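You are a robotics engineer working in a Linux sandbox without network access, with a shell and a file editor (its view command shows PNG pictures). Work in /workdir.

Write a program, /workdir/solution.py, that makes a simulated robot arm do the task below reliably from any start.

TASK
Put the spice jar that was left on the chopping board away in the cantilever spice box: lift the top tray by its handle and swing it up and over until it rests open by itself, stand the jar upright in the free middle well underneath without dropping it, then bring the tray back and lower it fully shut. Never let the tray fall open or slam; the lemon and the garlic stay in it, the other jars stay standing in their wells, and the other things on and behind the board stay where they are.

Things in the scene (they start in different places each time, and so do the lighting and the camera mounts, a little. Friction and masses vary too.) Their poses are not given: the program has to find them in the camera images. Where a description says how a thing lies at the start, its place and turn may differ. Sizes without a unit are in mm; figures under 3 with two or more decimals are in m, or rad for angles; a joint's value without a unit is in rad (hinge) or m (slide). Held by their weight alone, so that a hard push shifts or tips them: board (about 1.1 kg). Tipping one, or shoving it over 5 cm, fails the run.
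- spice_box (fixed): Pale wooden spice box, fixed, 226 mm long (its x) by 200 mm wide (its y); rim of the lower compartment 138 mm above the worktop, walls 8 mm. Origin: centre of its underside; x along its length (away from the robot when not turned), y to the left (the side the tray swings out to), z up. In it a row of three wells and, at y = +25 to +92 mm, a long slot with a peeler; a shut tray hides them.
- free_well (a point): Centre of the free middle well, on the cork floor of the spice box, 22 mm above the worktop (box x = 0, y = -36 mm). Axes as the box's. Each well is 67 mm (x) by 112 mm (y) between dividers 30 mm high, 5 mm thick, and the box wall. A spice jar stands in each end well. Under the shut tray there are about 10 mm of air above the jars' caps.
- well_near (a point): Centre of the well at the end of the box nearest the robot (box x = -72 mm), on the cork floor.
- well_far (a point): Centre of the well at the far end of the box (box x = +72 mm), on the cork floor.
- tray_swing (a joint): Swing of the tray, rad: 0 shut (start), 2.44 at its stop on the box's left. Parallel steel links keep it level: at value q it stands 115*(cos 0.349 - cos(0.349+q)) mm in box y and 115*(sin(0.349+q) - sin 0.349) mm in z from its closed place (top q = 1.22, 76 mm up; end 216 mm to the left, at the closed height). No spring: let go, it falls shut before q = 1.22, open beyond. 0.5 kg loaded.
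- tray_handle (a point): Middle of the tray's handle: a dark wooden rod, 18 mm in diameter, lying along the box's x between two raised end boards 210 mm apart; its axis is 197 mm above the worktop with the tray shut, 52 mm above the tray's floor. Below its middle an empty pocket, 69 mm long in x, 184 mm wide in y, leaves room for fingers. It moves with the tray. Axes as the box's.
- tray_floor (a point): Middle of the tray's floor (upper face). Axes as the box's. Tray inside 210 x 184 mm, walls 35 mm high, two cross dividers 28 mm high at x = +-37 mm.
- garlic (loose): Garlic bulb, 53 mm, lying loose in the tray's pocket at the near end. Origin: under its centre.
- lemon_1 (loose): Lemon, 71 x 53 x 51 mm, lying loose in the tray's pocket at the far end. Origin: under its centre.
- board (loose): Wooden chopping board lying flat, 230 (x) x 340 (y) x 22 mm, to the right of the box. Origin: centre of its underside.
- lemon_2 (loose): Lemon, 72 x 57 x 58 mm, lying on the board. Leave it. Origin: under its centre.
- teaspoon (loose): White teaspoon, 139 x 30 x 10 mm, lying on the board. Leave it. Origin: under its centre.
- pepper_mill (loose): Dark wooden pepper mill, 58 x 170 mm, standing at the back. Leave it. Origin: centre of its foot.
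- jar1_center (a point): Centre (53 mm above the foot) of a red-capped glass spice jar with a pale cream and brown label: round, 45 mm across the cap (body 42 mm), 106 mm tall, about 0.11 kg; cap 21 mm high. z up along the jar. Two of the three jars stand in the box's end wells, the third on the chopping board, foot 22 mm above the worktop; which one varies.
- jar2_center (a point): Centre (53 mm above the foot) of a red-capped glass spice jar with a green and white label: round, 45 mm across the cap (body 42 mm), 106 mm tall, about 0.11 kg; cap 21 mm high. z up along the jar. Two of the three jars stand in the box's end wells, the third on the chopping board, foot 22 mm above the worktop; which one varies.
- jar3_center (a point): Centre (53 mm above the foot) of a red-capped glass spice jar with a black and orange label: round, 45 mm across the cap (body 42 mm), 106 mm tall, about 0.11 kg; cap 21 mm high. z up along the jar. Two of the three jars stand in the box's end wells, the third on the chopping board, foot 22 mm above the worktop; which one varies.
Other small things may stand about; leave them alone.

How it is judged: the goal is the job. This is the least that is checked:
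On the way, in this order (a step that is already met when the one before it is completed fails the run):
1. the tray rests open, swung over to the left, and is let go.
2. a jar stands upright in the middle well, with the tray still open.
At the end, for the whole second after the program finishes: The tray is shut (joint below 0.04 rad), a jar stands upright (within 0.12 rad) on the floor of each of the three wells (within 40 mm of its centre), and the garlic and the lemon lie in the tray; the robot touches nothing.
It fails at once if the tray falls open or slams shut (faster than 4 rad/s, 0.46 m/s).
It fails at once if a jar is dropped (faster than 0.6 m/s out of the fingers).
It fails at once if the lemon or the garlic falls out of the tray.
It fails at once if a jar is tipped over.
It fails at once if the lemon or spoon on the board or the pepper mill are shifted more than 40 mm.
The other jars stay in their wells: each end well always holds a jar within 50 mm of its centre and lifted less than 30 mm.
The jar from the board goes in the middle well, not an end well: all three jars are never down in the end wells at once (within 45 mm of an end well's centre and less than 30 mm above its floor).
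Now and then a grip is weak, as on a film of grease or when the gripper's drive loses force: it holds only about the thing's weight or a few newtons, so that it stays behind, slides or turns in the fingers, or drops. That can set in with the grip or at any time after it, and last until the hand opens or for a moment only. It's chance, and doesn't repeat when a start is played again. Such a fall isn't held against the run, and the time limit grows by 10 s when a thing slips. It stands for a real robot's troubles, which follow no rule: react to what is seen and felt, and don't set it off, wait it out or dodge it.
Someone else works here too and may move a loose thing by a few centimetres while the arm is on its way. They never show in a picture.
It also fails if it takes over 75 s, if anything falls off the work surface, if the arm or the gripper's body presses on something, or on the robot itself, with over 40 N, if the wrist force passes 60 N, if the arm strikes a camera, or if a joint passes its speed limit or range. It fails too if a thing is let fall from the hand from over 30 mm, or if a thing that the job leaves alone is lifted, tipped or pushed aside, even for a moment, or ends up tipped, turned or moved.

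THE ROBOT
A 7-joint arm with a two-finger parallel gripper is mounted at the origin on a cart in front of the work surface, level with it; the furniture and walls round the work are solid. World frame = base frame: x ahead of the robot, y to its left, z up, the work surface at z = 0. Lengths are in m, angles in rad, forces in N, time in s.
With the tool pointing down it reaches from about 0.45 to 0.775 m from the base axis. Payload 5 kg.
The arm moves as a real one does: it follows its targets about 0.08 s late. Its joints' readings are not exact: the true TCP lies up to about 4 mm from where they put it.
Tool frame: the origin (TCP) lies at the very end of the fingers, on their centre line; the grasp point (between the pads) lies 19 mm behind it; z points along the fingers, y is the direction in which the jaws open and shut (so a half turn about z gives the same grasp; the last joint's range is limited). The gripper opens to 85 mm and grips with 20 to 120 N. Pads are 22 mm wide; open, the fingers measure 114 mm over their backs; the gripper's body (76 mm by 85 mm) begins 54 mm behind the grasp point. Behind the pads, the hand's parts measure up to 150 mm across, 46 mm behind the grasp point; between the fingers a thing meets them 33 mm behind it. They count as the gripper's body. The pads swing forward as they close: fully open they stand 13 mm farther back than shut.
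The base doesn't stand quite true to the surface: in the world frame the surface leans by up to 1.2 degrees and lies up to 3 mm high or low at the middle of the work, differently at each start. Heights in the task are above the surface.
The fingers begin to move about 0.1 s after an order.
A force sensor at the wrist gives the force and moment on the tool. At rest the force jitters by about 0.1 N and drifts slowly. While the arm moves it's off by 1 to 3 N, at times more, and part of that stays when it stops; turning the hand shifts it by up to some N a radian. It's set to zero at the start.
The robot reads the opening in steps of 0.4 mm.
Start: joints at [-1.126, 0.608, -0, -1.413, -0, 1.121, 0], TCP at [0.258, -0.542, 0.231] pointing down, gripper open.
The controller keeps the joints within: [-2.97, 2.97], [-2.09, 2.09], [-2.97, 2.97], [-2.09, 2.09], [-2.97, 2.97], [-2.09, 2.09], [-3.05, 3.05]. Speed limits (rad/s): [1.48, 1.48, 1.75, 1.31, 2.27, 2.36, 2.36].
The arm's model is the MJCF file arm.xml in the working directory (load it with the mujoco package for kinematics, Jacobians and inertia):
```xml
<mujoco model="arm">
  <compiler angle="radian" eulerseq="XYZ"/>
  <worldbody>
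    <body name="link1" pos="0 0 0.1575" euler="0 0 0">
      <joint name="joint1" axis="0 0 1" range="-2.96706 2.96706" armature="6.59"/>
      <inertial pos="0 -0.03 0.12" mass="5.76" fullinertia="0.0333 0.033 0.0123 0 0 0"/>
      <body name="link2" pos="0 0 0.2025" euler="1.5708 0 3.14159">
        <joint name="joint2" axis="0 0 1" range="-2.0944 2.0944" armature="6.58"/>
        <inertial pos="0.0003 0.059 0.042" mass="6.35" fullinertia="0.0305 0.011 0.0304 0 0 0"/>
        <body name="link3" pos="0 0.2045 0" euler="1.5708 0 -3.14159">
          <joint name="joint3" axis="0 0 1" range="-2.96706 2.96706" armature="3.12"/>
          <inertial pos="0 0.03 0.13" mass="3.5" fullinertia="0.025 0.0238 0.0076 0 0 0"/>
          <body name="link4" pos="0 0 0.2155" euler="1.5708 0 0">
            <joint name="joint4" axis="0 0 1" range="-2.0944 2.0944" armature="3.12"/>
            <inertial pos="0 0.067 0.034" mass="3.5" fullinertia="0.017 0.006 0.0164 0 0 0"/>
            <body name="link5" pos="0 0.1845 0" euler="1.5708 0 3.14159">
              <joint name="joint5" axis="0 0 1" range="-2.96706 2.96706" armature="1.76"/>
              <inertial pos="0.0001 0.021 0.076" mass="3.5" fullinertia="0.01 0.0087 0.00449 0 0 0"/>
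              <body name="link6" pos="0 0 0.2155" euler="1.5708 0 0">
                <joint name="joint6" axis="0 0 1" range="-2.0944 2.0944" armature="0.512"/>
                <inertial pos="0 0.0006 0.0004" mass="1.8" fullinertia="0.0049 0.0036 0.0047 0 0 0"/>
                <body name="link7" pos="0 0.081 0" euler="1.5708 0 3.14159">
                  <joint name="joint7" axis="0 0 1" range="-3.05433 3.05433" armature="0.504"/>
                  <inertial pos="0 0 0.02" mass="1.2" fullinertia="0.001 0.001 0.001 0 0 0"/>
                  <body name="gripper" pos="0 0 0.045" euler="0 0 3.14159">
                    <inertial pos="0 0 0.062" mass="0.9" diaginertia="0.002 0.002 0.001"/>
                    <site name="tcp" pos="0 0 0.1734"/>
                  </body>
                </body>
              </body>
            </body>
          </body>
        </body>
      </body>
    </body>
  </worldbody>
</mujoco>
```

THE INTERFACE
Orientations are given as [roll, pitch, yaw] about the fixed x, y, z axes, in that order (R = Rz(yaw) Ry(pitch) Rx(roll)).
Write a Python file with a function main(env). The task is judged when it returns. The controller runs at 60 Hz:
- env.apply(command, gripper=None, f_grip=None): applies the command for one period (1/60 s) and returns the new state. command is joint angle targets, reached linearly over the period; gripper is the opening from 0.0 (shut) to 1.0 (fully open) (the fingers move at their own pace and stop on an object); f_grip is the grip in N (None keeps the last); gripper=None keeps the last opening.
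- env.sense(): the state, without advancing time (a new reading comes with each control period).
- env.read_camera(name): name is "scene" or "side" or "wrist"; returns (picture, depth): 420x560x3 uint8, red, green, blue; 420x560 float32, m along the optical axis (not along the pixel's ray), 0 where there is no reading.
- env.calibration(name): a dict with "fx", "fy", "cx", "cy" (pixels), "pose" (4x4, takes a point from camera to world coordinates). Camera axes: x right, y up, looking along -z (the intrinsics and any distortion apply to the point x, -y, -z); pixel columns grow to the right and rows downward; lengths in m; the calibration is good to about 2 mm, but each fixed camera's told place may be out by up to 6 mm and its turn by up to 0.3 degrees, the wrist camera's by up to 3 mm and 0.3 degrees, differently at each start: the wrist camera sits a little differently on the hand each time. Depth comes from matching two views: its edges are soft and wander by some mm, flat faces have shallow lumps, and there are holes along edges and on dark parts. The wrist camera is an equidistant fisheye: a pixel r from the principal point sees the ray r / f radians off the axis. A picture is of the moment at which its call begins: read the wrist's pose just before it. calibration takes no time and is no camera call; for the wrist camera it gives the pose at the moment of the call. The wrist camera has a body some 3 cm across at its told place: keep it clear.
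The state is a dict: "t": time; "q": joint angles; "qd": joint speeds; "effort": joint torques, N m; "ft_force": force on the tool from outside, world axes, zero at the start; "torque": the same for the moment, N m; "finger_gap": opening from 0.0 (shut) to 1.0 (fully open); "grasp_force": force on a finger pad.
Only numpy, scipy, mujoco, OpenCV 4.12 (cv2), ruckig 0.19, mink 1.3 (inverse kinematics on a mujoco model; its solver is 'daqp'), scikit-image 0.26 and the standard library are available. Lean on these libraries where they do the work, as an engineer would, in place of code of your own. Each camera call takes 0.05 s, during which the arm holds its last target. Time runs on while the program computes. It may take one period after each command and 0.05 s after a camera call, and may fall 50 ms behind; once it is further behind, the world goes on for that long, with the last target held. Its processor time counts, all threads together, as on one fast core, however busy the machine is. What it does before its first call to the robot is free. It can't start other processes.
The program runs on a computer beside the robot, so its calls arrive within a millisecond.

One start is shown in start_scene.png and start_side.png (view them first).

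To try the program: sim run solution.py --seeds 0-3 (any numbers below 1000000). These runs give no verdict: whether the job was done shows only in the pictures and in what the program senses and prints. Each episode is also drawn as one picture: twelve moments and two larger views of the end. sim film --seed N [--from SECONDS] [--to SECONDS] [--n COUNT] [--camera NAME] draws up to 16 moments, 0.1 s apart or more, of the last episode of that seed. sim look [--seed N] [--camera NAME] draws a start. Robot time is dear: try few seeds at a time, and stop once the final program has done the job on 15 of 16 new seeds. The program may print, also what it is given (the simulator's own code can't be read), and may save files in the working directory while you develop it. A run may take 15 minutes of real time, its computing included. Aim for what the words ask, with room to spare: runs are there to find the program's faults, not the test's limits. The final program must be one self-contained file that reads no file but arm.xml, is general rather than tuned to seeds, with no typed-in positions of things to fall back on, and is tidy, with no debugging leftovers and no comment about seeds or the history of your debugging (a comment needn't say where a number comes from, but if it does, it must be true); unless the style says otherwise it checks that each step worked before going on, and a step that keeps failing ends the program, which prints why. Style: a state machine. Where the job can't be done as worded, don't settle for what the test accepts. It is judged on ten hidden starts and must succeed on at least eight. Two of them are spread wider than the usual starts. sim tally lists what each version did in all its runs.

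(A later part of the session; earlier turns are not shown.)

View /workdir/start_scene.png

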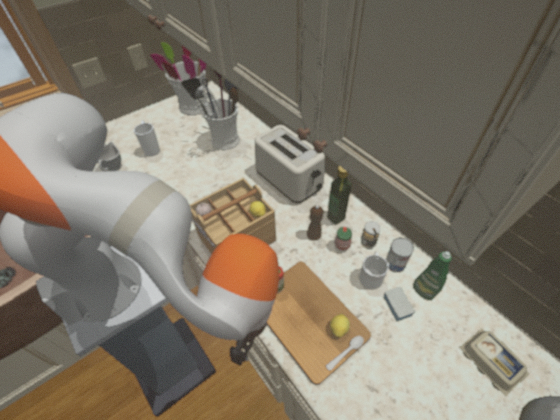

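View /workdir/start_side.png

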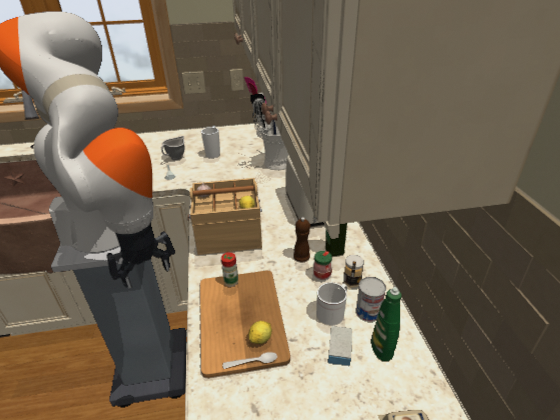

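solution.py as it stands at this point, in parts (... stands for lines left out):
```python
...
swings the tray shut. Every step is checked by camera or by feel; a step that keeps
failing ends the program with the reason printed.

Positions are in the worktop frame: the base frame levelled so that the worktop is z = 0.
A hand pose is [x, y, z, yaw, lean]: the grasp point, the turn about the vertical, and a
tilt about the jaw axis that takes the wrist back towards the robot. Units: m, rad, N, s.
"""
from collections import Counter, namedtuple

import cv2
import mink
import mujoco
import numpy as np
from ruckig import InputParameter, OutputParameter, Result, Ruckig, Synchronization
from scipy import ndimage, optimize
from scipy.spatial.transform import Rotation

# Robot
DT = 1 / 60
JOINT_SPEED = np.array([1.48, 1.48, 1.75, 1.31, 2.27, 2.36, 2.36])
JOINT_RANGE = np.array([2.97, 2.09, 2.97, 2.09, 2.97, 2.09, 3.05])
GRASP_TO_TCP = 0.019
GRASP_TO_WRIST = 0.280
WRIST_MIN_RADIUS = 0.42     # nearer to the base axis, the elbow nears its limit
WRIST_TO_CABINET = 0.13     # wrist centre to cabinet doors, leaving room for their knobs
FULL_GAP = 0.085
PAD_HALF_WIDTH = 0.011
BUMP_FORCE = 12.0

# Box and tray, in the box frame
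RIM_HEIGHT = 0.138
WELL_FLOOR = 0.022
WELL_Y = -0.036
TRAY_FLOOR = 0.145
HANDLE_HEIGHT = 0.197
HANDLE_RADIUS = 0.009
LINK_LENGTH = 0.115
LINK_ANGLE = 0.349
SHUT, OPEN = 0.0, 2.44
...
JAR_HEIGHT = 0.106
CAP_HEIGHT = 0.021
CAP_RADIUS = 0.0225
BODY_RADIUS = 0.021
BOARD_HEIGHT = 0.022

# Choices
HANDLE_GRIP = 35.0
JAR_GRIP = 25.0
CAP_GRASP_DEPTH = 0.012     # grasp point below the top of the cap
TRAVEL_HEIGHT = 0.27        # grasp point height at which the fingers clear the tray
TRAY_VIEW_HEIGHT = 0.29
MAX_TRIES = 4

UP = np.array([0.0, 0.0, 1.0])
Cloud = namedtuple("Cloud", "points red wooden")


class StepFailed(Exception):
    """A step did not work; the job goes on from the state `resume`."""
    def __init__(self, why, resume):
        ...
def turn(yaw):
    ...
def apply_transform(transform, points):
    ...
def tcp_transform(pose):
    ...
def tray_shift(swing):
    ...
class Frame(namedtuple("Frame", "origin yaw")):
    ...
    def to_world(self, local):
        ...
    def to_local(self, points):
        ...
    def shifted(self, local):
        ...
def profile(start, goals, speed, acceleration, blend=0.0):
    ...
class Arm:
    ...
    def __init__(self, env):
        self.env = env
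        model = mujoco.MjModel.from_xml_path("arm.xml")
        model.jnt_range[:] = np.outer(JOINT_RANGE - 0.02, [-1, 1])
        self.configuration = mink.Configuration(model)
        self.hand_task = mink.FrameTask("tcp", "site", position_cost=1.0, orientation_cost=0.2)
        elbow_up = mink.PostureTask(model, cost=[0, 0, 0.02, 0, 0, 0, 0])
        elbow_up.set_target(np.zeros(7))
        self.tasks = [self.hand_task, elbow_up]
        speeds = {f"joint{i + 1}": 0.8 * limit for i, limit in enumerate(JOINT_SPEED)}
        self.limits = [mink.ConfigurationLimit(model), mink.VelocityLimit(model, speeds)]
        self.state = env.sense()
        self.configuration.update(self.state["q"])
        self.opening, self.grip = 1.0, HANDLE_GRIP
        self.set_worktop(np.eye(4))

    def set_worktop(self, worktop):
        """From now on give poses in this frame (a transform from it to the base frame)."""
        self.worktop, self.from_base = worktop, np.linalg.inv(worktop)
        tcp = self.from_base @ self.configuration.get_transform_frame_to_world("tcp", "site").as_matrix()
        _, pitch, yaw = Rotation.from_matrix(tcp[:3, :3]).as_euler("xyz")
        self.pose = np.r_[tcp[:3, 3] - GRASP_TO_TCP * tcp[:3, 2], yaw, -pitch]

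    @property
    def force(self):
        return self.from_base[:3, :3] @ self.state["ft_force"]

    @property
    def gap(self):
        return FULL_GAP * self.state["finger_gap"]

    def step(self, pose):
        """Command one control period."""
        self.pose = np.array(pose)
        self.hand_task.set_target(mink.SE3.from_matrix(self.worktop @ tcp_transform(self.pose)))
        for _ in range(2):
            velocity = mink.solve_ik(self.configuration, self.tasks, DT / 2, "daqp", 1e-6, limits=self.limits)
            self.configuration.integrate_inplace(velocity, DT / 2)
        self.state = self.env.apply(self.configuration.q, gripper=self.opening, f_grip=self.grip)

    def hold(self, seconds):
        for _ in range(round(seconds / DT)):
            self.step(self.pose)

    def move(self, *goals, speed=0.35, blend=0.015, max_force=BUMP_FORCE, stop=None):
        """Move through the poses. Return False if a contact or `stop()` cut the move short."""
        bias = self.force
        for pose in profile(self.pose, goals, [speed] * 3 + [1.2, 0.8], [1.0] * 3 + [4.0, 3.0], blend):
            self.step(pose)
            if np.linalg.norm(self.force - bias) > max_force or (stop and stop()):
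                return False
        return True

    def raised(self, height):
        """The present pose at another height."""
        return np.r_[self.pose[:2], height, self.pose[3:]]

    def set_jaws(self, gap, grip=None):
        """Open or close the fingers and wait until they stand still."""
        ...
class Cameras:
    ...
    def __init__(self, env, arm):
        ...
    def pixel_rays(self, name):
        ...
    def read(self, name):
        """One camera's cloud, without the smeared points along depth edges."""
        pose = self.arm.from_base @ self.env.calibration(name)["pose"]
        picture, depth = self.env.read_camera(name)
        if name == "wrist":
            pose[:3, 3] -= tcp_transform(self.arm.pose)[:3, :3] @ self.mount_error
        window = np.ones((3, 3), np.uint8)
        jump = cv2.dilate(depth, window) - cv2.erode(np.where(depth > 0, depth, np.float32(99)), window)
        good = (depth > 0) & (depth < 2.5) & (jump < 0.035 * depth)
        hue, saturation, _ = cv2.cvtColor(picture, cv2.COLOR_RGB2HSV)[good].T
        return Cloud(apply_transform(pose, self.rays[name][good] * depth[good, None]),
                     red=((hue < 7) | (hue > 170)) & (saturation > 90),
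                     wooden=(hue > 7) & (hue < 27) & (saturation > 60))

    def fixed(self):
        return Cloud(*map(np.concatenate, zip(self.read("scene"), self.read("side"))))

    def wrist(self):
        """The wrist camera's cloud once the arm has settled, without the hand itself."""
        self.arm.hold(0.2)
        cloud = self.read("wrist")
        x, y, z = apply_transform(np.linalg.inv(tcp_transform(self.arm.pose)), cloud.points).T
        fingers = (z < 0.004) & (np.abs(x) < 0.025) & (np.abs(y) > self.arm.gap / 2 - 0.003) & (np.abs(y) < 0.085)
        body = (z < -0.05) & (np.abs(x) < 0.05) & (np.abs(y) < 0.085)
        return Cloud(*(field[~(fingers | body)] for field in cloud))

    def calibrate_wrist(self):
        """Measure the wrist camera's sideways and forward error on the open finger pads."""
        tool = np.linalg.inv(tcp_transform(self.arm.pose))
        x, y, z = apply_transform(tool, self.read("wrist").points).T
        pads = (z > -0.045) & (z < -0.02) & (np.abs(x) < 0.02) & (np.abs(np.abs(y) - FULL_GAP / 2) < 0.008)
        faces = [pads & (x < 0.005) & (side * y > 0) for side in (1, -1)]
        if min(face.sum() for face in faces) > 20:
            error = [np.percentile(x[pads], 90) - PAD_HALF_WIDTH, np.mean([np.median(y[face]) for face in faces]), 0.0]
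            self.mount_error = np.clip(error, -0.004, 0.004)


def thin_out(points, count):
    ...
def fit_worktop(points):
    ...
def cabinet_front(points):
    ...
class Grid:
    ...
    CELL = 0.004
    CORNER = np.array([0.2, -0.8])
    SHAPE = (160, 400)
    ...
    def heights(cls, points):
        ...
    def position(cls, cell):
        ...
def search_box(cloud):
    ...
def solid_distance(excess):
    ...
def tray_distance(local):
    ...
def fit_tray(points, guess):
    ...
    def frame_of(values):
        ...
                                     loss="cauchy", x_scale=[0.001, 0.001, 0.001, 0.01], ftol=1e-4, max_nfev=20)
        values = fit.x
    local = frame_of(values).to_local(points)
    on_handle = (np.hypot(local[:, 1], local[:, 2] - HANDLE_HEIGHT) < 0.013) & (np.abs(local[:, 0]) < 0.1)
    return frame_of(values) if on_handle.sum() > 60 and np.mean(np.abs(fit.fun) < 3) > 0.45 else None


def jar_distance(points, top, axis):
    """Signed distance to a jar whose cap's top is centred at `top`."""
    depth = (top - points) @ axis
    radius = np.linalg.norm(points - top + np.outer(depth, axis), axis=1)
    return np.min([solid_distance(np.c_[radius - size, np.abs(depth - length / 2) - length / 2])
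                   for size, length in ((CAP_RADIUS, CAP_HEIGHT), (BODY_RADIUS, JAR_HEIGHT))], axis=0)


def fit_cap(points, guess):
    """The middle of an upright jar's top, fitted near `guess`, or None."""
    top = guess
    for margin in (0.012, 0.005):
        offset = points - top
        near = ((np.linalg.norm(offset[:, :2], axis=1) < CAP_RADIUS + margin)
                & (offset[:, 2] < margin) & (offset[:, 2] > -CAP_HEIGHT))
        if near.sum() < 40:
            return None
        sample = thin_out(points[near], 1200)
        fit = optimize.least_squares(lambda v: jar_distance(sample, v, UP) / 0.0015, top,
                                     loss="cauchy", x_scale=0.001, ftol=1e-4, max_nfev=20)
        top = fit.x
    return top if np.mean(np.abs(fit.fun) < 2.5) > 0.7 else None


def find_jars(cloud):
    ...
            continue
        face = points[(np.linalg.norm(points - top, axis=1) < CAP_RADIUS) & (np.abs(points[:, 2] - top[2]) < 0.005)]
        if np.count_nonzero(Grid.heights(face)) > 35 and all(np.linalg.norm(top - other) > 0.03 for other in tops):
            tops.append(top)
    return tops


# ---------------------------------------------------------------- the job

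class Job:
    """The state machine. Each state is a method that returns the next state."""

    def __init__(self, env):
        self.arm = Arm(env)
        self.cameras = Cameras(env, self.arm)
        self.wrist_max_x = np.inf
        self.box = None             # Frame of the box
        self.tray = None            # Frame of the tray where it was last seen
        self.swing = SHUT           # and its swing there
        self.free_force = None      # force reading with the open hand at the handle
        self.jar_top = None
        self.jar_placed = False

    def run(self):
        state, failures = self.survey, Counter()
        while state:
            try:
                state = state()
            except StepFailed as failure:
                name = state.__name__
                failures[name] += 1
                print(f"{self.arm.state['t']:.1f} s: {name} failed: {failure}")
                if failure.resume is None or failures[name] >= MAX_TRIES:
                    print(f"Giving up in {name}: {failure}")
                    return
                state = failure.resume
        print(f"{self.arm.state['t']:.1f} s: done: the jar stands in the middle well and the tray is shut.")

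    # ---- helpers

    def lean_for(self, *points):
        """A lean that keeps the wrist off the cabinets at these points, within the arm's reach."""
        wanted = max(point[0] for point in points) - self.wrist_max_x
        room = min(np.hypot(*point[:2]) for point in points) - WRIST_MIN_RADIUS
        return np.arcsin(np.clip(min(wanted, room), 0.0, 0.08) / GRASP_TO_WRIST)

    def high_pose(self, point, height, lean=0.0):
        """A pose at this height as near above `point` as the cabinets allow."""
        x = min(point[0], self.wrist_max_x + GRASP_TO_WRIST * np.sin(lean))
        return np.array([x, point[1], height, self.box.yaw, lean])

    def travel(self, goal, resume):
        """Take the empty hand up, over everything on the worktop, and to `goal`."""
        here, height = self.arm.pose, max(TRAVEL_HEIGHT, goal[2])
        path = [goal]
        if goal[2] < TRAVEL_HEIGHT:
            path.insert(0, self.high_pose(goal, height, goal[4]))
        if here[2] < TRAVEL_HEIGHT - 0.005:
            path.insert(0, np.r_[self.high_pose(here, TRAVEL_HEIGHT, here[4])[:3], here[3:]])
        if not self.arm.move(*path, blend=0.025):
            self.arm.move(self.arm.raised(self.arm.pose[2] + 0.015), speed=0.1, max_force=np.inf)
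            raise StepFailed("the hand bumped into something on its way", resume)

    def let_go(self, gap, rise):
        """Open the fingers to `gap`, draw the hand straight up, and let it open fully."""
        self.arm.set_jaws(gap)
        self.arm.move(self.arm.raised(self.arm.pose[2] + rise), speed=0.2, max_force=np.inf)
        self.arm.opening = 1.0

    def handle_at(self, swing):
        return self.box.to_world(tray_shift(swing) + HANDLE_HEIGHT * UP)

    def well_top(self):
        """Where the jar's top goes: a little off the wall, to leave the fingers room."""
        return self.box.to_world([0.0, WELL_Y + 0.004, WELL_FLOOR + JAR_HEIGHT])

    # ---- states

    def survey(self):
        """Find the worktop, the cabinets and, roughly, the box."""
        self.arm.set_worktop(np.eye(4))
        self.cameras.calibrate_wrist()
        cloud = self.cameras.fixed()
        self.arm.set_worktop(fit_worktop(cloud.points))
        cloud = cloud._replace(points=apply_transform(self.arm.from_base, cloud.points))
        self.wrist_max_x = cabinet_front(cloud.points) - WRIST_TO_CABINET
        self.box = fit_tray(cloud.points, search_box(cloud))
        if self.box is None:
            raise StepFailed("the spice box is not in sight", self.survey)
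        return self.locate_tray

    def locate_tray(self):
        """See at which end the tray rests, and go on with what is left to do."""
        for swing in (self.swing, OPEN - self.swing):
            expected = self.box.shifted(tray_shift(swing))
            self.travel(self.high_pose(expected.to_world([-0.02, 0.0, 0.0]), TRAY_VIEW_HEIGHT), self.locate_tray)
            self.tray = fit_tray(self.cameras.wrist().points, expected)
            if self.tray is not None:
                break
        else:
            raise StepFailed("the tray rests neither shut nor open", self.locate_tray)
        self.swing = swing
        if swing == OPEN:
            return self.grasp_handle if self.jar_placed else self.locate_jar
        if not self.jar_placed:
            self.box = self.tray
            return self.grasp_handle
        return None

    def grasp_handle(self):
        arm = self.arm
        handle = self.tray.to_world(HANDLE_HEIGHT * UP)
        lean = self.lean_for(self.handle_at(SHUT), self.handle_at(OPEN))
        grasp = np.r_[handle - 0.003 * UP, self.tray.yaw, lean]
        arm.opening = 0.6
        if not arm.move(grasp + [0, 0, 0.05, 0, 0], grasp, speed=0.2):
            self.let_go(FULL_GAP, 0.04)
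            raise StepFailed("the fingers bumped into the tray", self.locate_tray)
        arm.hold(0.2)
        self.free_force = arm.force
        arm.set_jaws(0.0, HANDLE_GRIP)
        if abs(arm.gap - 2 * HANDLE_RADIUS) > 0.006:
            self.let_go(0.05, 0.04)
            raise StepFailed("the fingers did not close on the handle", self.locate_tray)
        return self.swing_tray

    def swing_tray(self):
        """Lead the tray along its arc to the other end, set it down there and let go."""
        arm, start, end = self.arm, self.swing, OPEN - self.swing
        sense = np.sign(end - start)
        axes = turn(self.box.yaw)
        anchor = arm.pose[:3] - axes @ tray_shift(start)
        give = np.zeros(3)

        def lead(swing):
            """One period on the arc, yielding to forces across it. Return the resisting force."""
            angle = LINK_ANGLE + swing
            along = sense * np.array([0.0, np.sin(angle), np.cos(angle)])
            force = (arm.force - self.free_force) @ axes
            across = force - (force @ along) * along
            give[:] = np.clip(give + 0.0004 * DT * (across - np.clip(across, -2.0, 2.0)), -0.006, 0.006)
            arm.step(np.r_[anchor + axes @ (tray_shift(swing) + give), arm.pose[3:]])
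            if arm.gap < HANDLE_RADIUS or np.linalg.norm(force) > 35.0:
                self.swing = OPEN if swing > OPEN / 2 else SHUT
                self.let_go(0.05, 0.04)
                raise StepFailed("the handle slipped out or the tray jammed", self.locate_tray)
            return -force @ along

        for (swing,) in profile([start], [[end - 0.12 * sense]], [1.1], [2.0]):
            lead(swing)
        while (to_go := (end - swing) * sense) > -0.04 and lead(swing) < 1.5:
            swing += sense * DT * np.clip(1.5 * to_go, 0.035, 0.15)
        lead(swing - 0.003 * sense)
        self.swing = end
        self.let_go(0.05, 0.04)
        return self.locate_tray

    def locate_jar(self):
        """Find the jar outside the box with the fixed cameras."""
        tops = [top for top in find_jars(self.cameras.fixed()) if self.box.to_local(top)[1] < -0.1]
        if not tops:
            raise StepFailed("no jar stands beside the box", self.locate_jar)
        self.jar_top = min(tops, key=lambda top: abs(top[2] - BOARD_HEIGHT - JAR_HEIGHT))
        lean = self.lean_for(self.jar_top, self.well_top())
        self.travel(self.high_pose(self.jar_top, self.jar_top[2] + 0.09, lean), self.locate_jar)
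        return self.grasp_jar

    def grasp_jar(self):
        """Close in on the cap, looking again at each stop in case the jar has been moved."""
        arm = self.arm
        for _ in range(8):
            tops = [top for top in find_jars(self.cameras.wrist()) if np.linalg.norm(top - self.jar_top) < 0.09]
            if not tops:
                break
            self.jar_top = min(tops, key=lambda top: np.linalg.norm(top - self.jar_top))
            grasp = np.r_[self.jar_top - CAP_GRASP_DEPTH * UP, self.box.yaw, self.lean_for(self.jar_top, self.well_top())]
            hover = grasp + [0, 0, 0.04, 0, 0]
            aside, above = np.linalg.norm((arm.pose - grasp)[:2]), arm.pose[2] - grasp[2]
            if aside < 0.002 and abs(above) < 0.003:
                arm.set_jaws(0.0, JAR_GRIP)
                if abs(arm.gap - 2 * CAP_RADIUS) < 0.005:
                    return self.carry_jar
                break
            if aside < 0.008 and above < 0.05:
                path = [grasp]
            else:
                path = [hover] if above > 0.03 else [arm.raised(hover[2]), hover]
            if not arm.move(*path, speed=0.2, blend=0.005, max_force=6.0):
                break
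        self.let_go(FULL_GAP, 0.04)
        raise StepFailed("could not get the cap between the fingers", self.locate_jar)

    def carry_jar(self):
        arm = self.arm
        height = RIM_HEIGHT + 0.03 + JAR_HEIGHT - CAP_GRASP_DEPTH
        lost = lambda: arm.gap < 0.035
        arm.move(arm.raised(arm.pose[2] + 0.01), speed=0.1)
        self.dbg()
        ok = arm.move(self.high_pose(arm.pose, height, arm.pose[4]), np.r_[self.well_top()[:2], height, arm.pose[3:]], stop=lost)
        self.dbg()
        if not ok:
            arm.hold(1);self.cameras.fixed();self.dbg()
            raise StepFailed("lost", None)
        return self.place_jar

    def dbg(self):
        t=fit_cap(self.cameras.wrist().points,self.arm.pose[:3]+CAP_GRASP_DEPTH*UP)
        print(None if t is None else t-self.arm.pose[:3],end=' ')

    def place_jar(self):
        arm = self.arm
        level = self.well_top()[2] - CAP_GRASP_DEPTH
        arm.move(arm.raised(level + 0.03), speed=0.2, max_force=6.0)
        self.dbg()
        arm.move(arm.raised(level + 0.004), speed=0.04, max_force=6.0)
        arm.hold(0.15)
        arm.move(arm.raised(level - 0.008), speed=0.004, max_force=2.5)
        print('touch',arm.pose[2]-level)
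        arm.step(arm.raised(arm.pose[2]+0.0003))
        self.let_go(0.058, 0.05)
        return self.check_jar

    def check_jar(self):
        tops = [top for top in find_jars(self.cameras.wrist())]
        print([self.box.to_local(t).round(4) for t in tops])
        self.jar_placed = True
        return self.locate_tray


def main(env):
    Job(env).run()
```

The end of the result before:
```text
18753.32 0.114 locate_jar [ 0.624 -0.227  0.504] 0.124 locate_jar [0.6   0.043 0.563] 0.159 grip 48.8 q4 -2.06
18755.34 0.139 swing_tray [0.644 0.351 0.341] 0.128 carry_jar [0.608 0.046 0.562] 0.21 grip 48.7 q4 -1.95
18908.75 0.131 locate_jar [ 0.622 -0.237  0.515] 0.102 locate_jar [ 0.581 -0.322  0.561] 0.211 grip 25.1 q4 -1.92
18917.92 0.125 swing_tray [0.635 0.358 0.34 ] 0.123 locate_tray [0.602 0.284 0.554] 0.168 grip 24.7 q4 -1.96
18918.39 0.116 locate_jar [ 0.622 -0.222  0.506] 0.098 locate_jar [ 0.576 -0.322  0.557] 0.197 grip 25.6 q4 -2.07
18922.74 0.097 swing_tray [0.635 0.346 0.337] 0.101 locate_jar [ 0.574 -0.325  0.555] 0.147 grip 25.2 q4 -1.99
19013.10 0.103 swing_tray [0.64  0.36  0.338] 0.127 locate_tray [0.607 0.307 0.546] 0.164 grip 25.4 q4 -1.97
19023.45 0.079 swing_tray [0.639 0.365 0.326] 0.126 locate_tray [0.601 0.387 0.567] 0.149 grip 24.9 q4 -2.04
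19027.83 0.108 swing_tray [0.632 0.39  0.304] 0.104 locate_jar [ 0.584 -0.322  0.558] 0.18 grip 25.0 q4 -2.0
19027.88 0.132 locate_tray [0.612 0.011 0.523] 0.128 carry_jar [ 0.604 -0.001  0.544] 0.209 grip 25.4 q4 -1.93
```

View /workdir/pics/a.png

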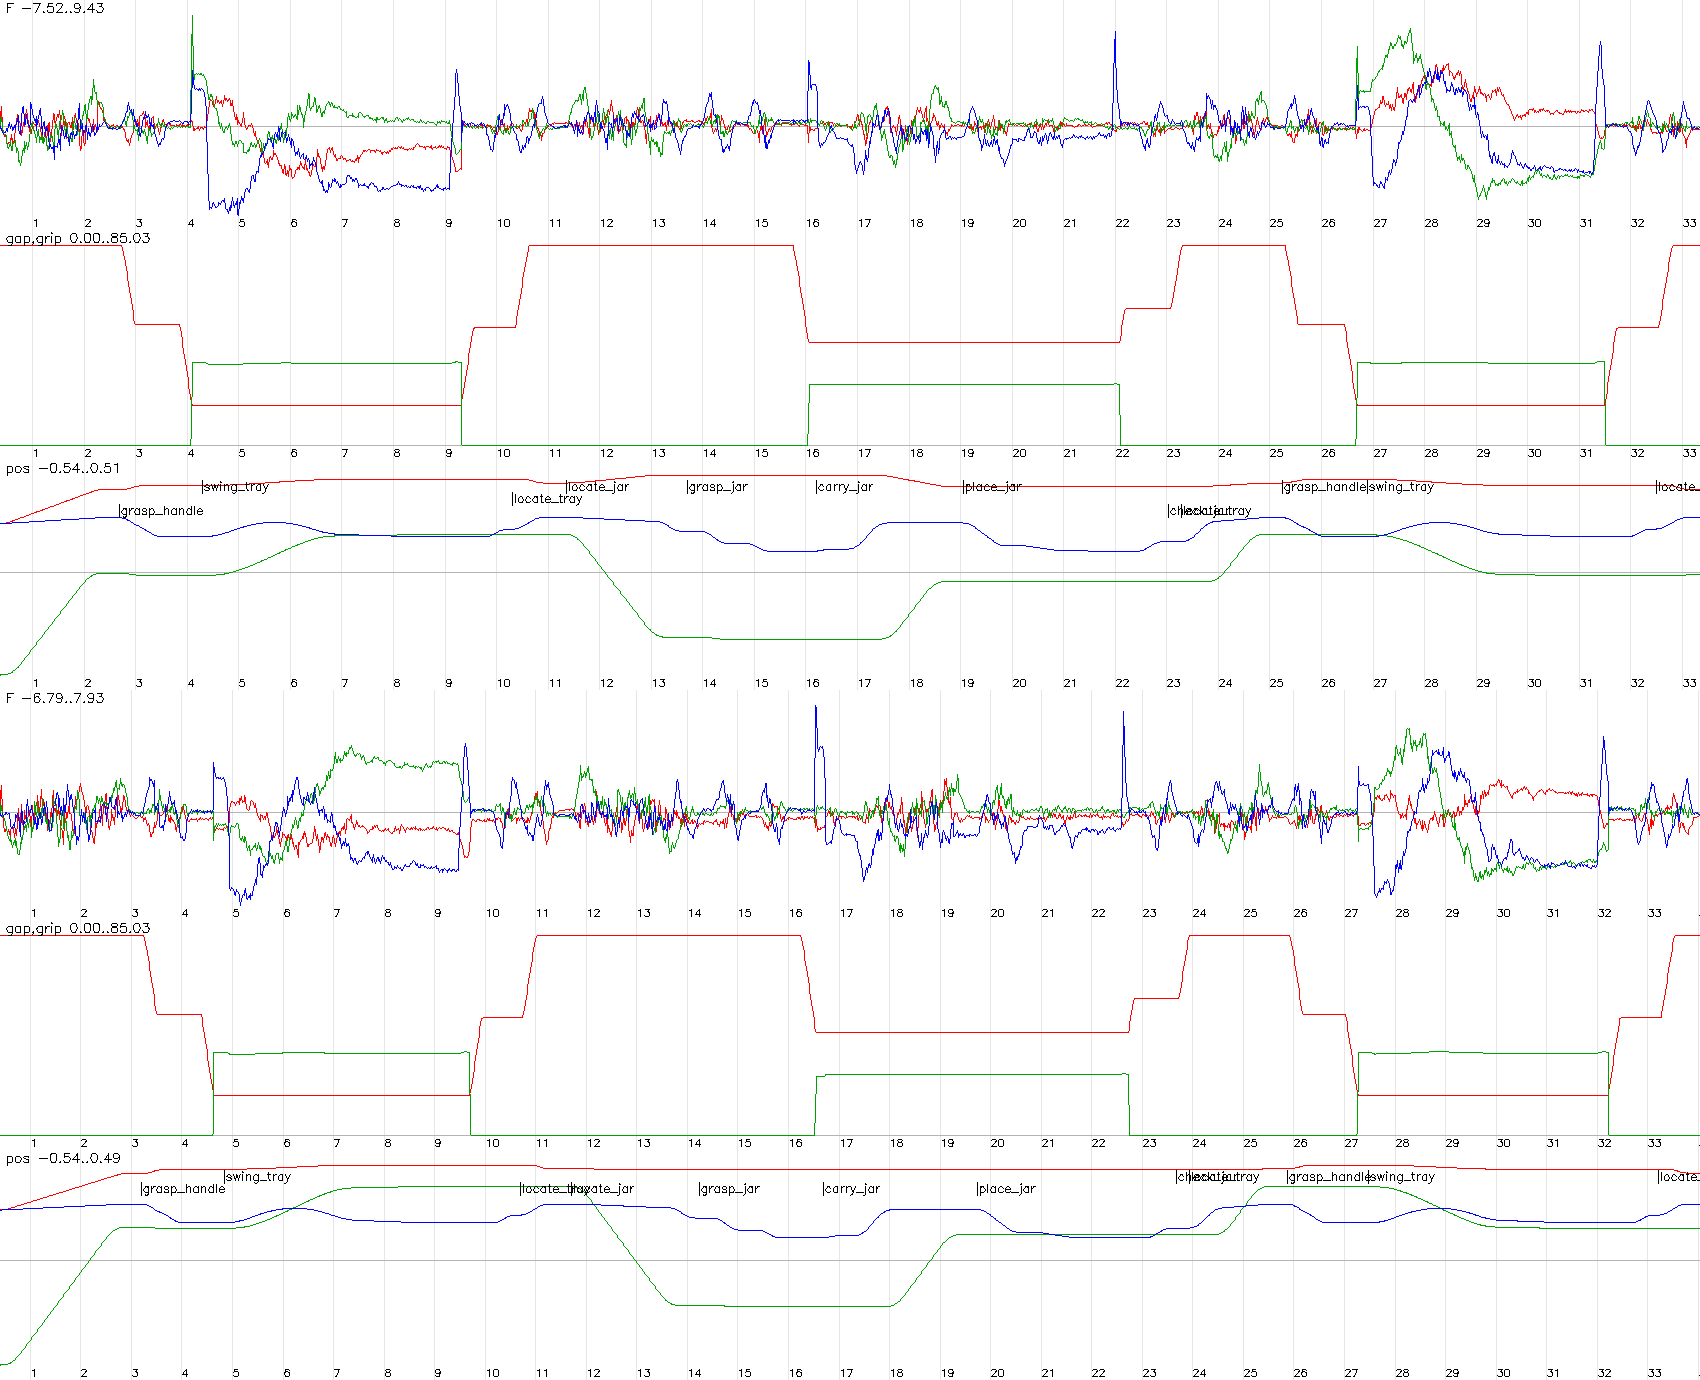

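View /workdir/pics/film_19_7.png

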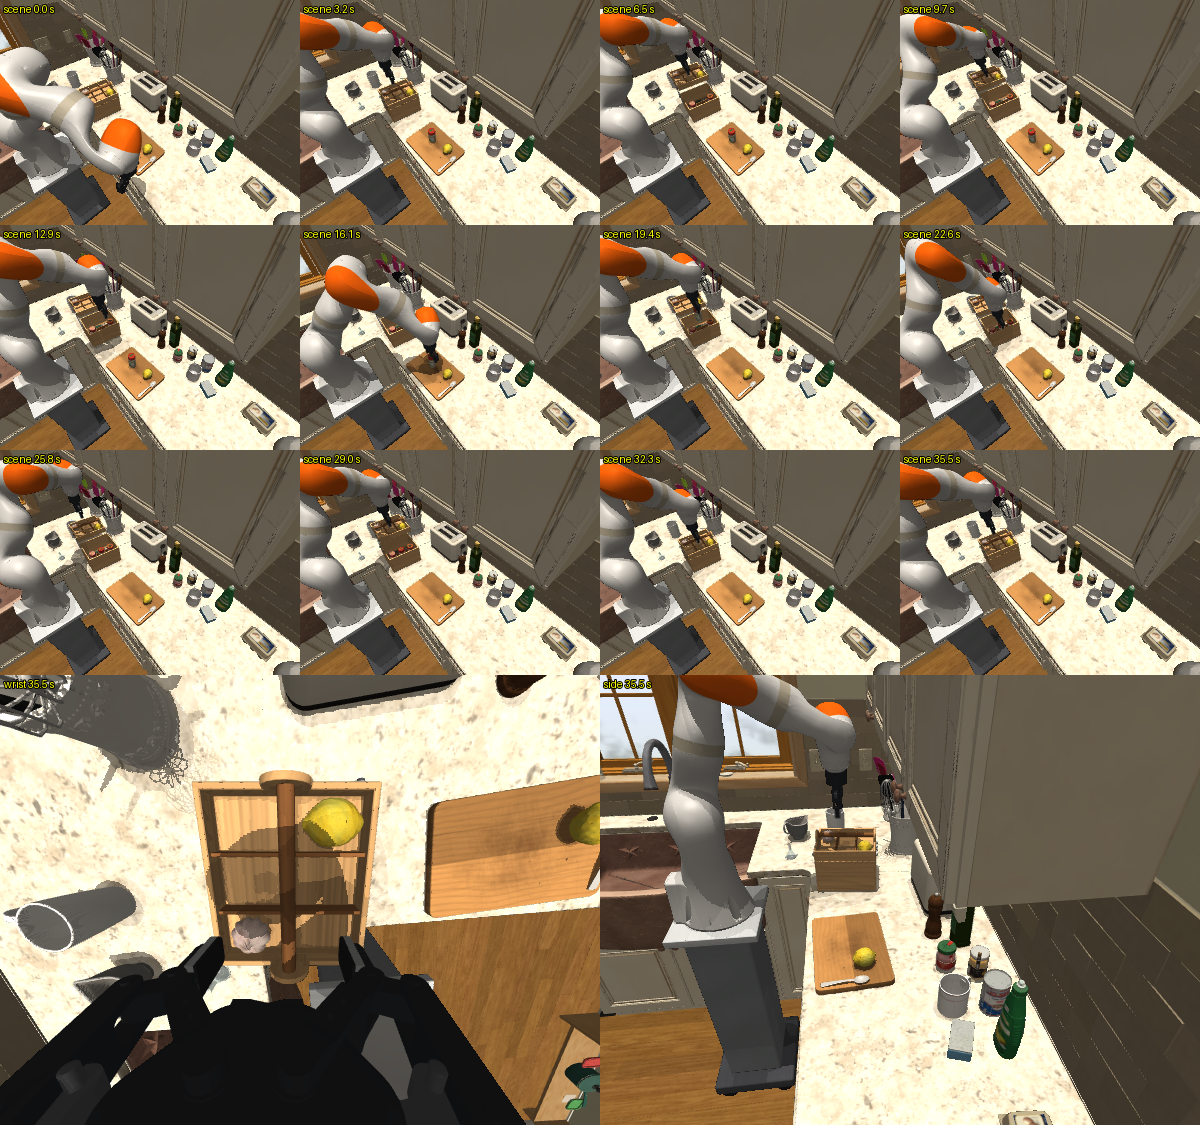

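```bash
cd /workdir; python - <<'E'
s=open('solution.py').read()
def rep(a,b):
    global s
    assert s.count(a)==1,a
    s=s.replace(a,b)
def between(a,b,new):
    global s
    i=s.index(a);j=s.index(b,i);s=s[:i]+new+s[j:]
rep("from collections import Counter, namedtuple","from collections import Counter, deque, namedtuple")
rep("WRIST_MIN_RADIUS = 0.42 ","WRIST_MIN_RADIUS = 0.43 ")
rep("WRIST_TO_CABINET = 0.13 ","WRIST_TO_CABINET = 0.14 ")
rep("BUMP_FORCE = 12.0\n","REACH = 0.78\nLAG_PERIODS = 5             # the arm follows its targets this many periods late\n")
rep("MAX_TRIES = 4\n","CARRY_HEIGHT = RIM_HEIGHT + 0.03 + JAR_HEIGHT - CAP_GRASP_DEPTH\nBUMP_FORCE = 10.0\nJAM_FORCE = 30.0\nMAX_TRIES = 4\n")
rep("        self.hand_task = mink","        self.measured = mink.Configuration(model)\n        self.hand_task = mink")
rep("""        tcp = self.from_base @ self.configuration.get_transform_frame_to_world("tcp", "site").as_matrix()
""","        tcp = self.tcp\n")
rep("""yaw, -pitch]

""",'''yaw, -pitch]
        self.recent_poses = deque([self.pose], maxlen=LAG_PERIODS + 1)

    @property
    def tcp(self):
        """The tool frame according to the joint readings."""
        self.measured.update(self.state["q"])
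        return self.from_base @ self.measured.get_transform_frame_to_world("tcp", "site").as_matrix()

''')
rep('''    def step(self, pose):
        """Command one control period."""
        self.pose = np.array(pose)
''','''    def grip_is_weak(self):
        return self.state["grasp_force"] < 0.5 * self.grip

    def step(self, pose):
        """Command one control period."""
        self.pose = np.array(pose)
        self.recent_poses.append(self.pose)
''')
between("    def move(self","    def raised",'''    def halt(self):
        """Stop at once, by taking the target back to where the lagging arm is now."""
        self.step(self.recent_poses[0])
        self.hold(0.05)

    def move(self, *goals, speed=0.35, blend=0.015, max_force=BUMP_FORCE, stop=None):
        """Move through the poses. Return False if a contact or `stop()` cut the move short."""
        bias = self.force
        for pose in profile(self.pose, goals, [speed] * 3 + [1.2, 0.8], [1.0] * 3 + [4.0, 3.0], blend):
            self.step(pose)
            if np.linalg.norm(self.force - bias) > max_force:
                self.halt()
                return False
            if stop and stop():
                return False
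        return True

''')
rep("pose[:3, 3] -= tcp_transform(self.arm.pose)[:3, :3] @","pose[:3, 3] -= self.arm.tcp[:3, :3] @")
rep('''    def wrist(self):
        """The wrist camera's cloud once the arm has settled, without the hand itself."""
        self.arm.hold(0.2)''','''    def wrist(self, settle=0.2):
        """The wrist camera's cloud, without the hand itself."""
        self.arm.hold(settle)''')
rep("np.linalg.inv(tcp_transform(self.arm.pose)), cloud.points","np.linalg.inv(self.arm.tcp), cloud.points")
rep("tool = np.linalg.inv(tcp_transform(self.arm.pose))","tool = np.linalg.inv(self.arm.tcp)")
between("def jar_distance","def fit_cap",'''def jar_distance(offset):
    """Signed distance to an upright jar, for points given from the middle of its top."""
    radius, depth = np.linalg.norm(offset[:, :2], axis=1), -offset[:, 2]
    return np.min([solid_distance(np.c_[radius - size, np.abs(depth - length / 2) - length / 2])
                   for size, length in ((CAP_RADIUS, CAP_HEIGHT), (BODY_RADIUS, JAR_HEIGHT))], axis=0)


''')
rep("jar_distance(sample, v, UP)","jar_distance(sample - v)")
between("# ---------------------------------------------------------------- the job","def main",'''# ---------------------------------------------------------------- the job

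class TraySwing:
    """Leads the gripped tray along its arc, yielding to forces across the arc."""

    YIELD_RATE = 0.0004     # m/s per N
    YIELD_LIMIT = np.array([0.008, 0.005, 0.005])
    FORCE_NOISE = 2.0

    def __init__(self, arm, box, swing, free_force):
        self.arm, self.swing, self.free_force = arm, swing, free_force
        self.axes = turn(box.yaw)
        self.anchor = arm.pose[:3] - self.axes @ tray_shift(swing)
        self.give = np.zeros(3)

    def handle_lost(self):
        return self.arm.gap < HANDLE_RADIUS

    def downhill_end(self):
        return OPEN if self.swing > OPEN / 2 else SHUT

    def step(self, swing):
        """Command one period. Return the force on the hand along the arc, and its whole size."""
        self.swing = swing
        along = np.array([0.0, np.sin(LINK_ANGLE + swing), np.cos(LINK_ANGLE + swing)])
        force = (self.arm.force - self.free_force) @ self.axes
        across = force - (force @ along) * along
        across -= np.clip(across, -self.FORCE_NOISE, self.FORCE_NOISE)
        self.give = np.clip(self.give + self.YIELD_RATE * DT * across, -self.YIELD_LIMIT, self.YIELD_LIMIT)
        self.arm.step(np.r_[self.anchor + self.axes @ (tray_shift(swing) + self.give), self.arm.pose[3:]])
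        return force @ along, np.linalg.norm(force)

    def lead_to(self, end):
        """Swing to an end and set the tray down on its stop. Return what went wrong, if anything."""
        sense = 1.0 if end == OPEN else -1.0
        if (end - self.swing) * sense > 0.15:
            for (swing,) in profile([self.swing], [[end - 0.15 * sense]], [1.1], [2.0]):
                along, size = self.step(swing)
                lowering = self.downhill_end() == end
                if self.handle_lost():
                    return "the handle slipped out"
                if self.arm.grip_is_weak() and not lowering:
                    return "the grip on the handle went weak"
                if size > JAM_FORCE or (lowering and -along * sense > BUMP_FORCE):
                    self.arm.halt()
                    return "the tray met resistance"
        while (to_go := (end - self.swing) * sense) > -0.04:
            along, _ = self.step(self.swing + sense * DT * np.clip(1.5 * to_go, 0.035, 0.15))
            if self.handle_lost():
                return "the handle slipped out"
            if -along * sense > 1.5:
                break
        self.arm.halt()
        return None


class Job:
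    """The state machine. Each state is a method that returns the next state.

    survey -> locate_tray -> grasp_handle -> swing_tray -> check_tray
           -> locate_jar -> grasp_jar -> lift_jar -> carry_jar -> place_jar -> check_jar
           -> locate_tray -> grasp_handle -> swing_tray -> check_tray -> done
    """

    def __init__(self, env):
        self.arm = Arm(env)
        self.cameras = Cameras(env, self.arm)
        self.wrist_max_x = np.inf
        self.box = None             # Frame of the box
        self.tray = None            # Frame of the tray where it was last seen
        self.swing = SHUT           # the tray's swing, as last seen or felt
        self.wanted_swing = OPEN
        self.free_force = None      # force reading with the open hand at the handle
        self.jar_top = None         # where the jar to be put away was last seen standing

    def run(self):
        state, failures = self.survey, Counter()
        while state:
            try:
                state = state()
            except StepFailed as failure:
                name = state.__name__
                failures[name] += 1
                print(f"{self.arm.state['t']:.1f} s: {name} failed: {failure}")
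                if failure.resume is None or failures[name] >= MAX_TRIES:
                    print(f"Giving up in {name}: {failure}")
                    return
                state = failure.resume
        print(f"{self.arm.state['t']:.1f} s: done: the jar stands in the middle well and the tray is shut.")

    # ---- helpers

    def lean_for(self, *points):
        """A lean that keeps the wrist off the cabinets at these points, within the arm's reach."""
        wanted = max(0.0, max(point[0] for point in points) - self.wrist_max_x)
        room = min(np.hypot(*point[:2]) for point in points) - WRIST_MIN_RADIUS
        return np.arcsin(np.clip(min(wanted, room), -0.04, 0.08) / GRASP_TO_WRIST)

    def high_pose(self, point, height, lean=0.0):
        """A pose at this height, as nearly above `point` as the cabinets allow."""
        x = min(point[0], self.wrist_max_x + GRASP_TO_WRIST * np.sin(lean))
        return np.array([x, point[1], height, self.box.yaw, lean])

    def travel(self, goal, resume):
        """Take the empty hand up, over everything on the worktop, and to `goal`."""
        here, path = self.arm.pose, [goal]
        if np.linalg.norm((goal - here)[:2]) > 0.05:
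            if goal[2] < TRAVEL_HEIGHT:
                path.insert(0, self.high_pose(goal, TRAVEL_HEIGHT, goal[4]))
            if here[2] < TRAVEL_HEIGHT - 0.005:
                path.insert(0, np.r_[self.high_pose(here, TRAVEL_HEIGHT, here[4])[:3], here[3:]])
        if not self.arm.move(*path, blend=0.025):
            self.arm.move(here, speed=0.1, max_force=JAM_FORCE,
                          stop=lambda hit=self.arm.pose: np.linalg.norm((self.arm.pose - hit)[:3]) > 0.01)
            raise StepFailed("the hand bumped into something on its way", resume)

    def let_go(self, gap, rise):
        """Open the fingers to `gap`, draw the hand straight up, and let it open fully."""
        self.arm.set_jaws(gap)
        self.arm.move(self.arm.raised(self.arm.pose[2] + rise), speed=0.2, max_force=JAM_FORCE)
        self.arm.opening = 1.0

    def look_for_tray(self, resume):
        """Find the tray at either end of its swing, first where it is thought to be."""
        for end in sorted((SHUT, OPEN), key=lambda end: abs(end - self.swing)):
            expected = self.box.shifted(tray_shift(end))
            self.travel(self.high_pose(expected.to_world([-0.02, 0.0, 0.0]), TRAY_VIEW_HEIGHT), resume)
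            self.tray = fit_tray(self.cameras.wrist().points, expected)
            if self.tray is not None:
                self.swing = end
                return
        raise StepFailed("the tray is neither shut nor open", resume)

    def jar_target(self):
        """Where the jar's top goes: a little off the wall, to leave the fingers room."""
        return self.box.to_world([0.0, WELL_Y + 0.004, WELL_FLOOR + JAR_HEIGHT])

    def in_middle_well(self, top):
        return np.all(np.abs(self.box.to_local(top) - [0.0, WELL_Y, WELL_FLOOR + JAR_HEIGHT]) < [0.02, 0.037, 0.005])

    def jar_lost(self):
        return self.arm.gap < 1.5 * CAP_RADIUS

    def cap_in_hand(self):
        """The held jar's top relative to the grasp point, or None if it is not seen there."""
        points = self.cameras.wrist(settle=0.05).points
        grasp_point = apply_transform(self.arm.tcp, -GRASP_TO_TCP * UP)
        offset = points - grasp_point
        core = offset[(np.linalg.norm(offset[:, :2], axis=1) < 0.012) & (np.abs(offset[:, 2]) < 0.025)]
        if self.jar_lost() or len(core) < 50:
            return None
        top = fit_cap(points, grasp_point + np.median(core[:, 2]) * UP)
        return None if top is None else top - grasp_point

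    def set_jar_down(self, target, cap):
        """Lower the held jar, now a little above `target`, until it is felt to stand; let go."""
        arm = self.arm
        standing = np.r_[target - cap, arm.pose[3:]]
        up = np.r_[UP, 0.0, 0.0]
        if arm.pose[2] > standing[2] + 0.004:
            arm.move(standing + 0.003 * up, speed=0.04, max_force=5.0, stop=self.jar_lost)
        if arm.pose[2] > standing[2] + 0.01 and not self.jar_lost():
            return False
        arm.hold(0.1)
        arm.move(standing - 0.005 * up, speed=0.004, max_force=2.5, stop=self.jar_lost)
        self.let_go(0.058, 0.05)
        return True

    def put_jar_back(self, why):
        """Return a badly held jar to where it stood, to take it afresh."""
        arm = self.arm
        above = np.r_[self.jar_top + (0.03 - CAP_GRASP_DEPTH) * UP, arm.pose[3:]]
        if arm.pose[2] > above[2] and not self.jar_lost():
            arm.move(above, stop=self.jar_lost)
        cap = self.cap_in_hand()
        if cap is None and not self.jar_lost():
            cap = CAP_GRASP_DEPTH * UP
        if cap is None or not self.set_jar_down(self.jar_top, cap):
            self.let_go(0.058, 0.04)
        raise StepFailed(why, self.locate_jar)

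    # ---- states

    def survey(self):
        """Find the worktop, the cabinets and the box: roughly from afar, then from above."""
        if self.box is None:
            self.arm.set_worktop(np.eye(4))
            self.cameras.calibrate_wrist()
            cloud = self.cameras.fixed()
            self.arm.set_worktop(fit_worktop(cloud.points))
            cloud = cloud._replace(points=apply_transform(self.arm.from_base, cloud.points))
            self.wrist_max_x = cabinet_front(cloud.points) - WRIST_TO_CABINET
            guess = search_box(cloud)
            self.box = fit_tray(cloud.points, guess) or guess
        self.travel(self.high_pose(self.box.to_world([-0.02, 0.0, 0.0]), TRAY_VIEW_HEIGHT), self.survey)
        cloud = self.cameras.wrist()
        self.tray = fit_tray(cloud.points, self.box) or fit_tray(cloud.points, search_box(cloud))
        if self.tray is None:
            raise StepFailed("the spice box is not in sight", self.survey)
        self.box = self.tray
        return self.grasp_handle

    def locate_tray(self):
        self.look_for_tray(self.locate_tray)
        return self.check_tray if self.swing == self.wanted_swing else self.grasp_handle

    def grasp_handle(self):
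        arm = self.arm
        ends = [self.box.to_world(tray_shift(end)) for end in (SHUT, OPEN)]
        grasp = np.r_[self.tray.to_world((HANDLE_HEIGHT - 0.004) * UP), self.tray.yaw, self.lean_for(*ends)]
        arm.opening = 0.6
        if not arm.move(grasp + [0, 0, 0.05, 0, 0], grasp, speed=0.15):
            self.let_go(0.05, 0.04)
            raise StepFailed("the fingers bumped into the tray", self.locate_tray)
        arm.hold(0.2)
        self.free_force = arm.force
        arm.set_jaws(0.0, HANDLE_GRIP)
        if abs(arm.gap - 2 * HANDLE_RADIUS) > 0.006 or arm.grip_is_weak():
            self.let_go(0.05, 0.04)
            raise StepFailed("no firm grip on the handle", self.locate_tray)
        return self.swing_tray

    def swing_tray(self):
        """Swing the tray over; in trouble, lower it to the nearer end before letting go."""
        tray = TraySwing(self.arm, self.box, self.swing, self.free_force)
        trouble = tray.lead_to(self.wanted_swing)
        if trouble and not tray.handle_lost():
            tray.lead_to(tray.downhill_end())
        self.swing = tray.downhill_end()
        self.let_go(0.05, 0.04)
        if trouble:
            raise StepFailed(trouble, self.locate_tray)
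        return self.check_tray

    def check_tray(self):
        """See that the tray rests, let go, right down on its stop."""
        self.look_for_tray(self.check_tray)
        if self.swing != self.wanted_swing:
            raise StepFailed("the tray is at the wrong end of its swing", self.grasp_handle)
        if self.tray.origin[2] - self.box.origin[2] > (0.005 if self.swing == OPEN else 0.003):
            raise StepFailed("the tray is not right down", self.grasp_handle)
        return self.locate_jar if self.swing == OPEN else None

    def locate_jar(self):
        """Find the jar with the fixed cameras or, failing that, by looking along the worktop."""
        for view_y in (None, -0.1, -0.35):
            if view_y is None:
                tops = find_jars(self.cameras.fixed())
            else:
                self.travel(self.high_pose(self.box.to_world([-0.02, view_y, 0.0]), TRAVEL_HEIGHT), self.locate_jar)
                tops = find_jars(self.cameras.wrist())
            if self.jar_top is not None and any(map(self.in_middle_well, tops)):
                return self.check_jar
            tops = [top for top in tops if self.box.to_local(top)[1] < -0.11 and np.hypot(*top[:2]) < REACH]
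            if self.jar_top is None:
                tops = [top for top in tops if top[2] > JAR_HEIGHT + BOARD_HEIGHT / 2]
            if tops:
                self.jar_top = max(tops, key=lambda top: top[2])
                return self.grasp_jar
        raise StepFailed("the jar stands neither beside the box nor in the middle well", self.locate_jar)

    def grasp_jar(self):
        """Close in on the cap, looking again at each stop in case the jar has been moved."""
        arm = self.arm
        lean = self.lean_for(self.jar_top, self.jar_target())
        self.travel(self.high_pose(self.jar_top, self.jar_top[2] + 0.08, lean), self.locate_jar)
        for _ in range(8):
            tops = [top for top in find_jars(self.cameras.wrist())
                    if np.linalg.norm(top - self.jar_top) < 0.09 and self.box.to_local(top)[1] < -0.11]
            if not tops:
                break
            self.jar_top = min(tops, key=lambda top: np.linalg.norm(top - self.jar_top))
            grasp = np.r_[self.jar_top - CAP_GRASP_DEPTH * UP, self.box.yaw, lean]
            hover = grasp + [0, 0, 0.035, 0, 0]
            aside, above = np.linalg.norm((arm.pose - grasp)[:2]), arm.pose[2] - grasp[2]
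            if aside < 0.002 and abs(above) < 0.003:
                arm.set_jaws(0.0, JAR_GRIP)
                if abs(arm.gap - 2 * CAP_RADIUS) < 0.005 and not arm.grip_is_weak():
                    return self.lift_jar
                break
            if aside < 0.008 and above < 0.045:
                clear = arm.move(grasp, speed=0.06, max_force=6.0)
            else:
                path = [hover] if above > 0.03 else [arm.raised(hover[2]), hover]
                clear = arm.move(*path, speed=0.2, blend=0.003)
            if not clear:
                break
        self.let_go(FULL_GAP, 0.04 if arm.pose[2] < self.jar_top[2] + 0.02 else 0.0)
        raise StepFailed("no firm grip on the jar's cap", self.locate_jar)

    def lift_jar(self):
        """Lift the jar to carrying height, seeing just off the board and at the top that it follows."""
        arm = self.arm
        for goal in (arm.raised(arm.pose[2] + 0.012), self.high_pose(arm.pose, CARRY_HEIGHT, arm.pose[4])):
            if not arm.move(goal, stop=lambda: self.jar_lost() or arm.grip_is_weak()):
                self.put_jar_back("the grip on the jar gave way")
            cap = self.cap_in_hand()
            if cap is None or np.linalg.norm(cap - CAP_GRASP_DEPTH * UP) > 0.004:
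                self.put_jar_back("the jar slid in the fingers")
        return self.carry_jar

    def carry_jar(self):
        """Carry the jar over the rim and down, until its foot is about level with the dividers."""
        arm = self.arm
        low = np.r_[self.jar_target() + (0.03 - CAP_GRASP_DEPTH) * UP, arm.pose[3:]]
        over = np.r_[low[:2], CARRY_HEIGHT, low[3:]]
        path = [over, low] if arm.pose[2] > CARRY_HEIGHT - 0.005 else [arm.raised(CARRY_HEIGHT), over, low]
        if arm.move(*path, blend=0.008, stop=self.jar_lost):
            return self.place_jar
        if self.jar_lost():
            self.let_go(0.058, max(0.0, TRAVEL_HEIGHT - arm.pose[2]))
            raise StepFailed("the jar slipped out", self.locate_jar)
        arm.move(arm.raised(max(arm.pose[2] + 0.015, CARRY_HEIGHT)), speed=0.1, max_force=JAM_FORCE)
        raise StepFailed("the jar bumped into something", self.carry_jar)

    def place_jar(self):
        cap = self.cap_in_hand()
        if self.jar_lost():
            self.let_go(0.058, 0.03)
        elif not self.set_jar_down(self.jar_target(), CAP_GRASP_DEPTH * UP if cap is None else cap):
            raise StepFailed("the jar caught on its way into the well", self.carry_jar)
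        return self.check_jar

    def check_jar(self):
        """See that a jar stands upright on the floor of the middle well."""
        self.travel(self.high_pose(self.jar_target(), 0.21, self.lean_for(self.jar_target())), self.check_jar)
        if not any(map(self.in_middle_well, find_jars(self.cameras.wrist()))):
            raise StepFailed("no jar stands upright in the middle well", self.locate_jar)
        self.wanted_swing = SHUT
        return self.locate_tray


''')
rep("survey -> locate_tray -> grasp_handle","survey -> grasp_handle")
rep("if failure.resume is None or failures","if failures")
open('solution.py','w').write(s)
E
sed -i "s/if n in('survey',) or .*: wrap(n)/if n in 'survey locate_tray grasp_handle swing_tray check_tray locate_jar grasp_jar lift_jar carry_jar place_jar check_jar'.split(): wrap(n)/" dev.py
sim run dev.py --seeds 10-13
```

```text
seed 10: ran (35.52 s, 0.48 s of it while the program computed)
  peaks (forces smoothed over 0.04 s; joint_speed as a share of its limit): {'wrist_N': 7.9, 'joint_speed': 0.57}
  printed:
    0.0 survey | 2.8 grasp_handle | 4.6 swing_tray | 10.8 check_tray | 11.6 locate_jar | 11.6 grasp_jar | 16.8 lift_jar | 18.2 carry_jar | 20.2 place_jar | 23.0 check_jar | 23.8 locate_tray | 25.6 grasp_handle | 27.3 swing_tray | 33.2 check_tray | 34.1 s: done: the jar stands in the middle well and the tray is shut.
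    
    TAG 19381.63 box Frame(origin=array([ 0.4795, -0.0153, -0.0086]), yaw=np.float64(-0.12923492794344735)) mount [-0.0018 -0.0018  0.    ] maxx 0.47094530721321826
seed 11: ran (34.73 s, 0.36 s of it while the program computed)
  peaks (forces smoothed over 0.04 s; joint_speed as a share of its limit): {'wrist_N': 7.52, 'joint_speed': 0.6}
  printed:
    0.0 survey | 2.6 grasp_handle | 4.4 swing_tray | 10.4 check_tray | 11.3 locate_jar | 11.3 grasp_jar | 16.3 lift_jar | 17.7 carry_jar | 19.5 place_jar | 22.3 check_jar | 23.0 locate_tray | 24.8 grasp_handle | 26.6 swing_tray | 32.4 check_tray | 33.3 s: done: the jar stands in the middle well and the tray is shut.
    
    TAG 19384.94 box Frame(origin=array([ 0.4699, -0.0189, -0.004 ]), yaw=np.float64(-0.17088390099695475)) mount [-0.0024  0.0008  0.    ] maxx 0.4653263149864578
seed 12: ran (36.1 s, 0.33 s of it while the program computed)
  peaks (forces smoothed over 0.04 s; joint_speed as a share of its limit): {'wrist_N': 7.64, 'joint_speed': 0.66}
  printed:
    0.0 survey | 3.1 grasp_handle | 4.8 swing_tray | 10.8 check_tray | 11.6 locate_jar | 11.6 grasp_jar | 17.0 lift_jar | 18.4 carry_jar | 20.7 place_jar | 23.6 check_jar | 24.3 locate_tray | 26.1 grasp_handle | 27.8 swing_tray | 33.8 check_tray | 34.6 s: done: the jar stands in the middle well and the tray is shut.
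    
    TAG 19379.83 box Frame(origin=array([0.4446, 0.1522, 0.0006]), yaw=np.float64(-0.11929304658946677)) mount [ 0.0011 -0.0001  0.    ] maxx 0.46884729581859286
seed 13: ran (35.68 s, 0.3 s of it while the program computed)
  peaks (forces smoothed over 0.04 s; joint_speed as a share of its limit): {'wrist_N': 7.23, 'joint_speed': 0.6}
  printed:
    0.0 survey | 3.0 grasp_handle | 4.7 swing_tray | 10.7 check_tray | 11.6 locate_jar | 11.6 grasp_jar | 16.9 lift_jar | 18.3 carry_jar | 20.4 place_jar | 23.3 check_jar | 24.1 locate_tray | 25.9 grasp_handle | 27.6 swing_tray | 33.4 check_tray | 34.3 s: done: the jar stands in the middle well and the tray is shut.
    
    TAG 19388.81 box Frame(origin=array([0.4814, 0.1072, 0.0003]), yaw=np.float64(-0.08986468324186393)) mount [0.     0.0014 0.    ] maxx 0.4668737583384901
seed 10 drawn, picture: /workdir/pics/film_23_10.png
seed 11 drawn, picture: /workdir/pics/film_23_11.png
seed 12 drawn, picture: /workdir/pics/film_23_12.png
seed 13 drawn, picture: /workdir/pics/film_23_13.png
4 run
```

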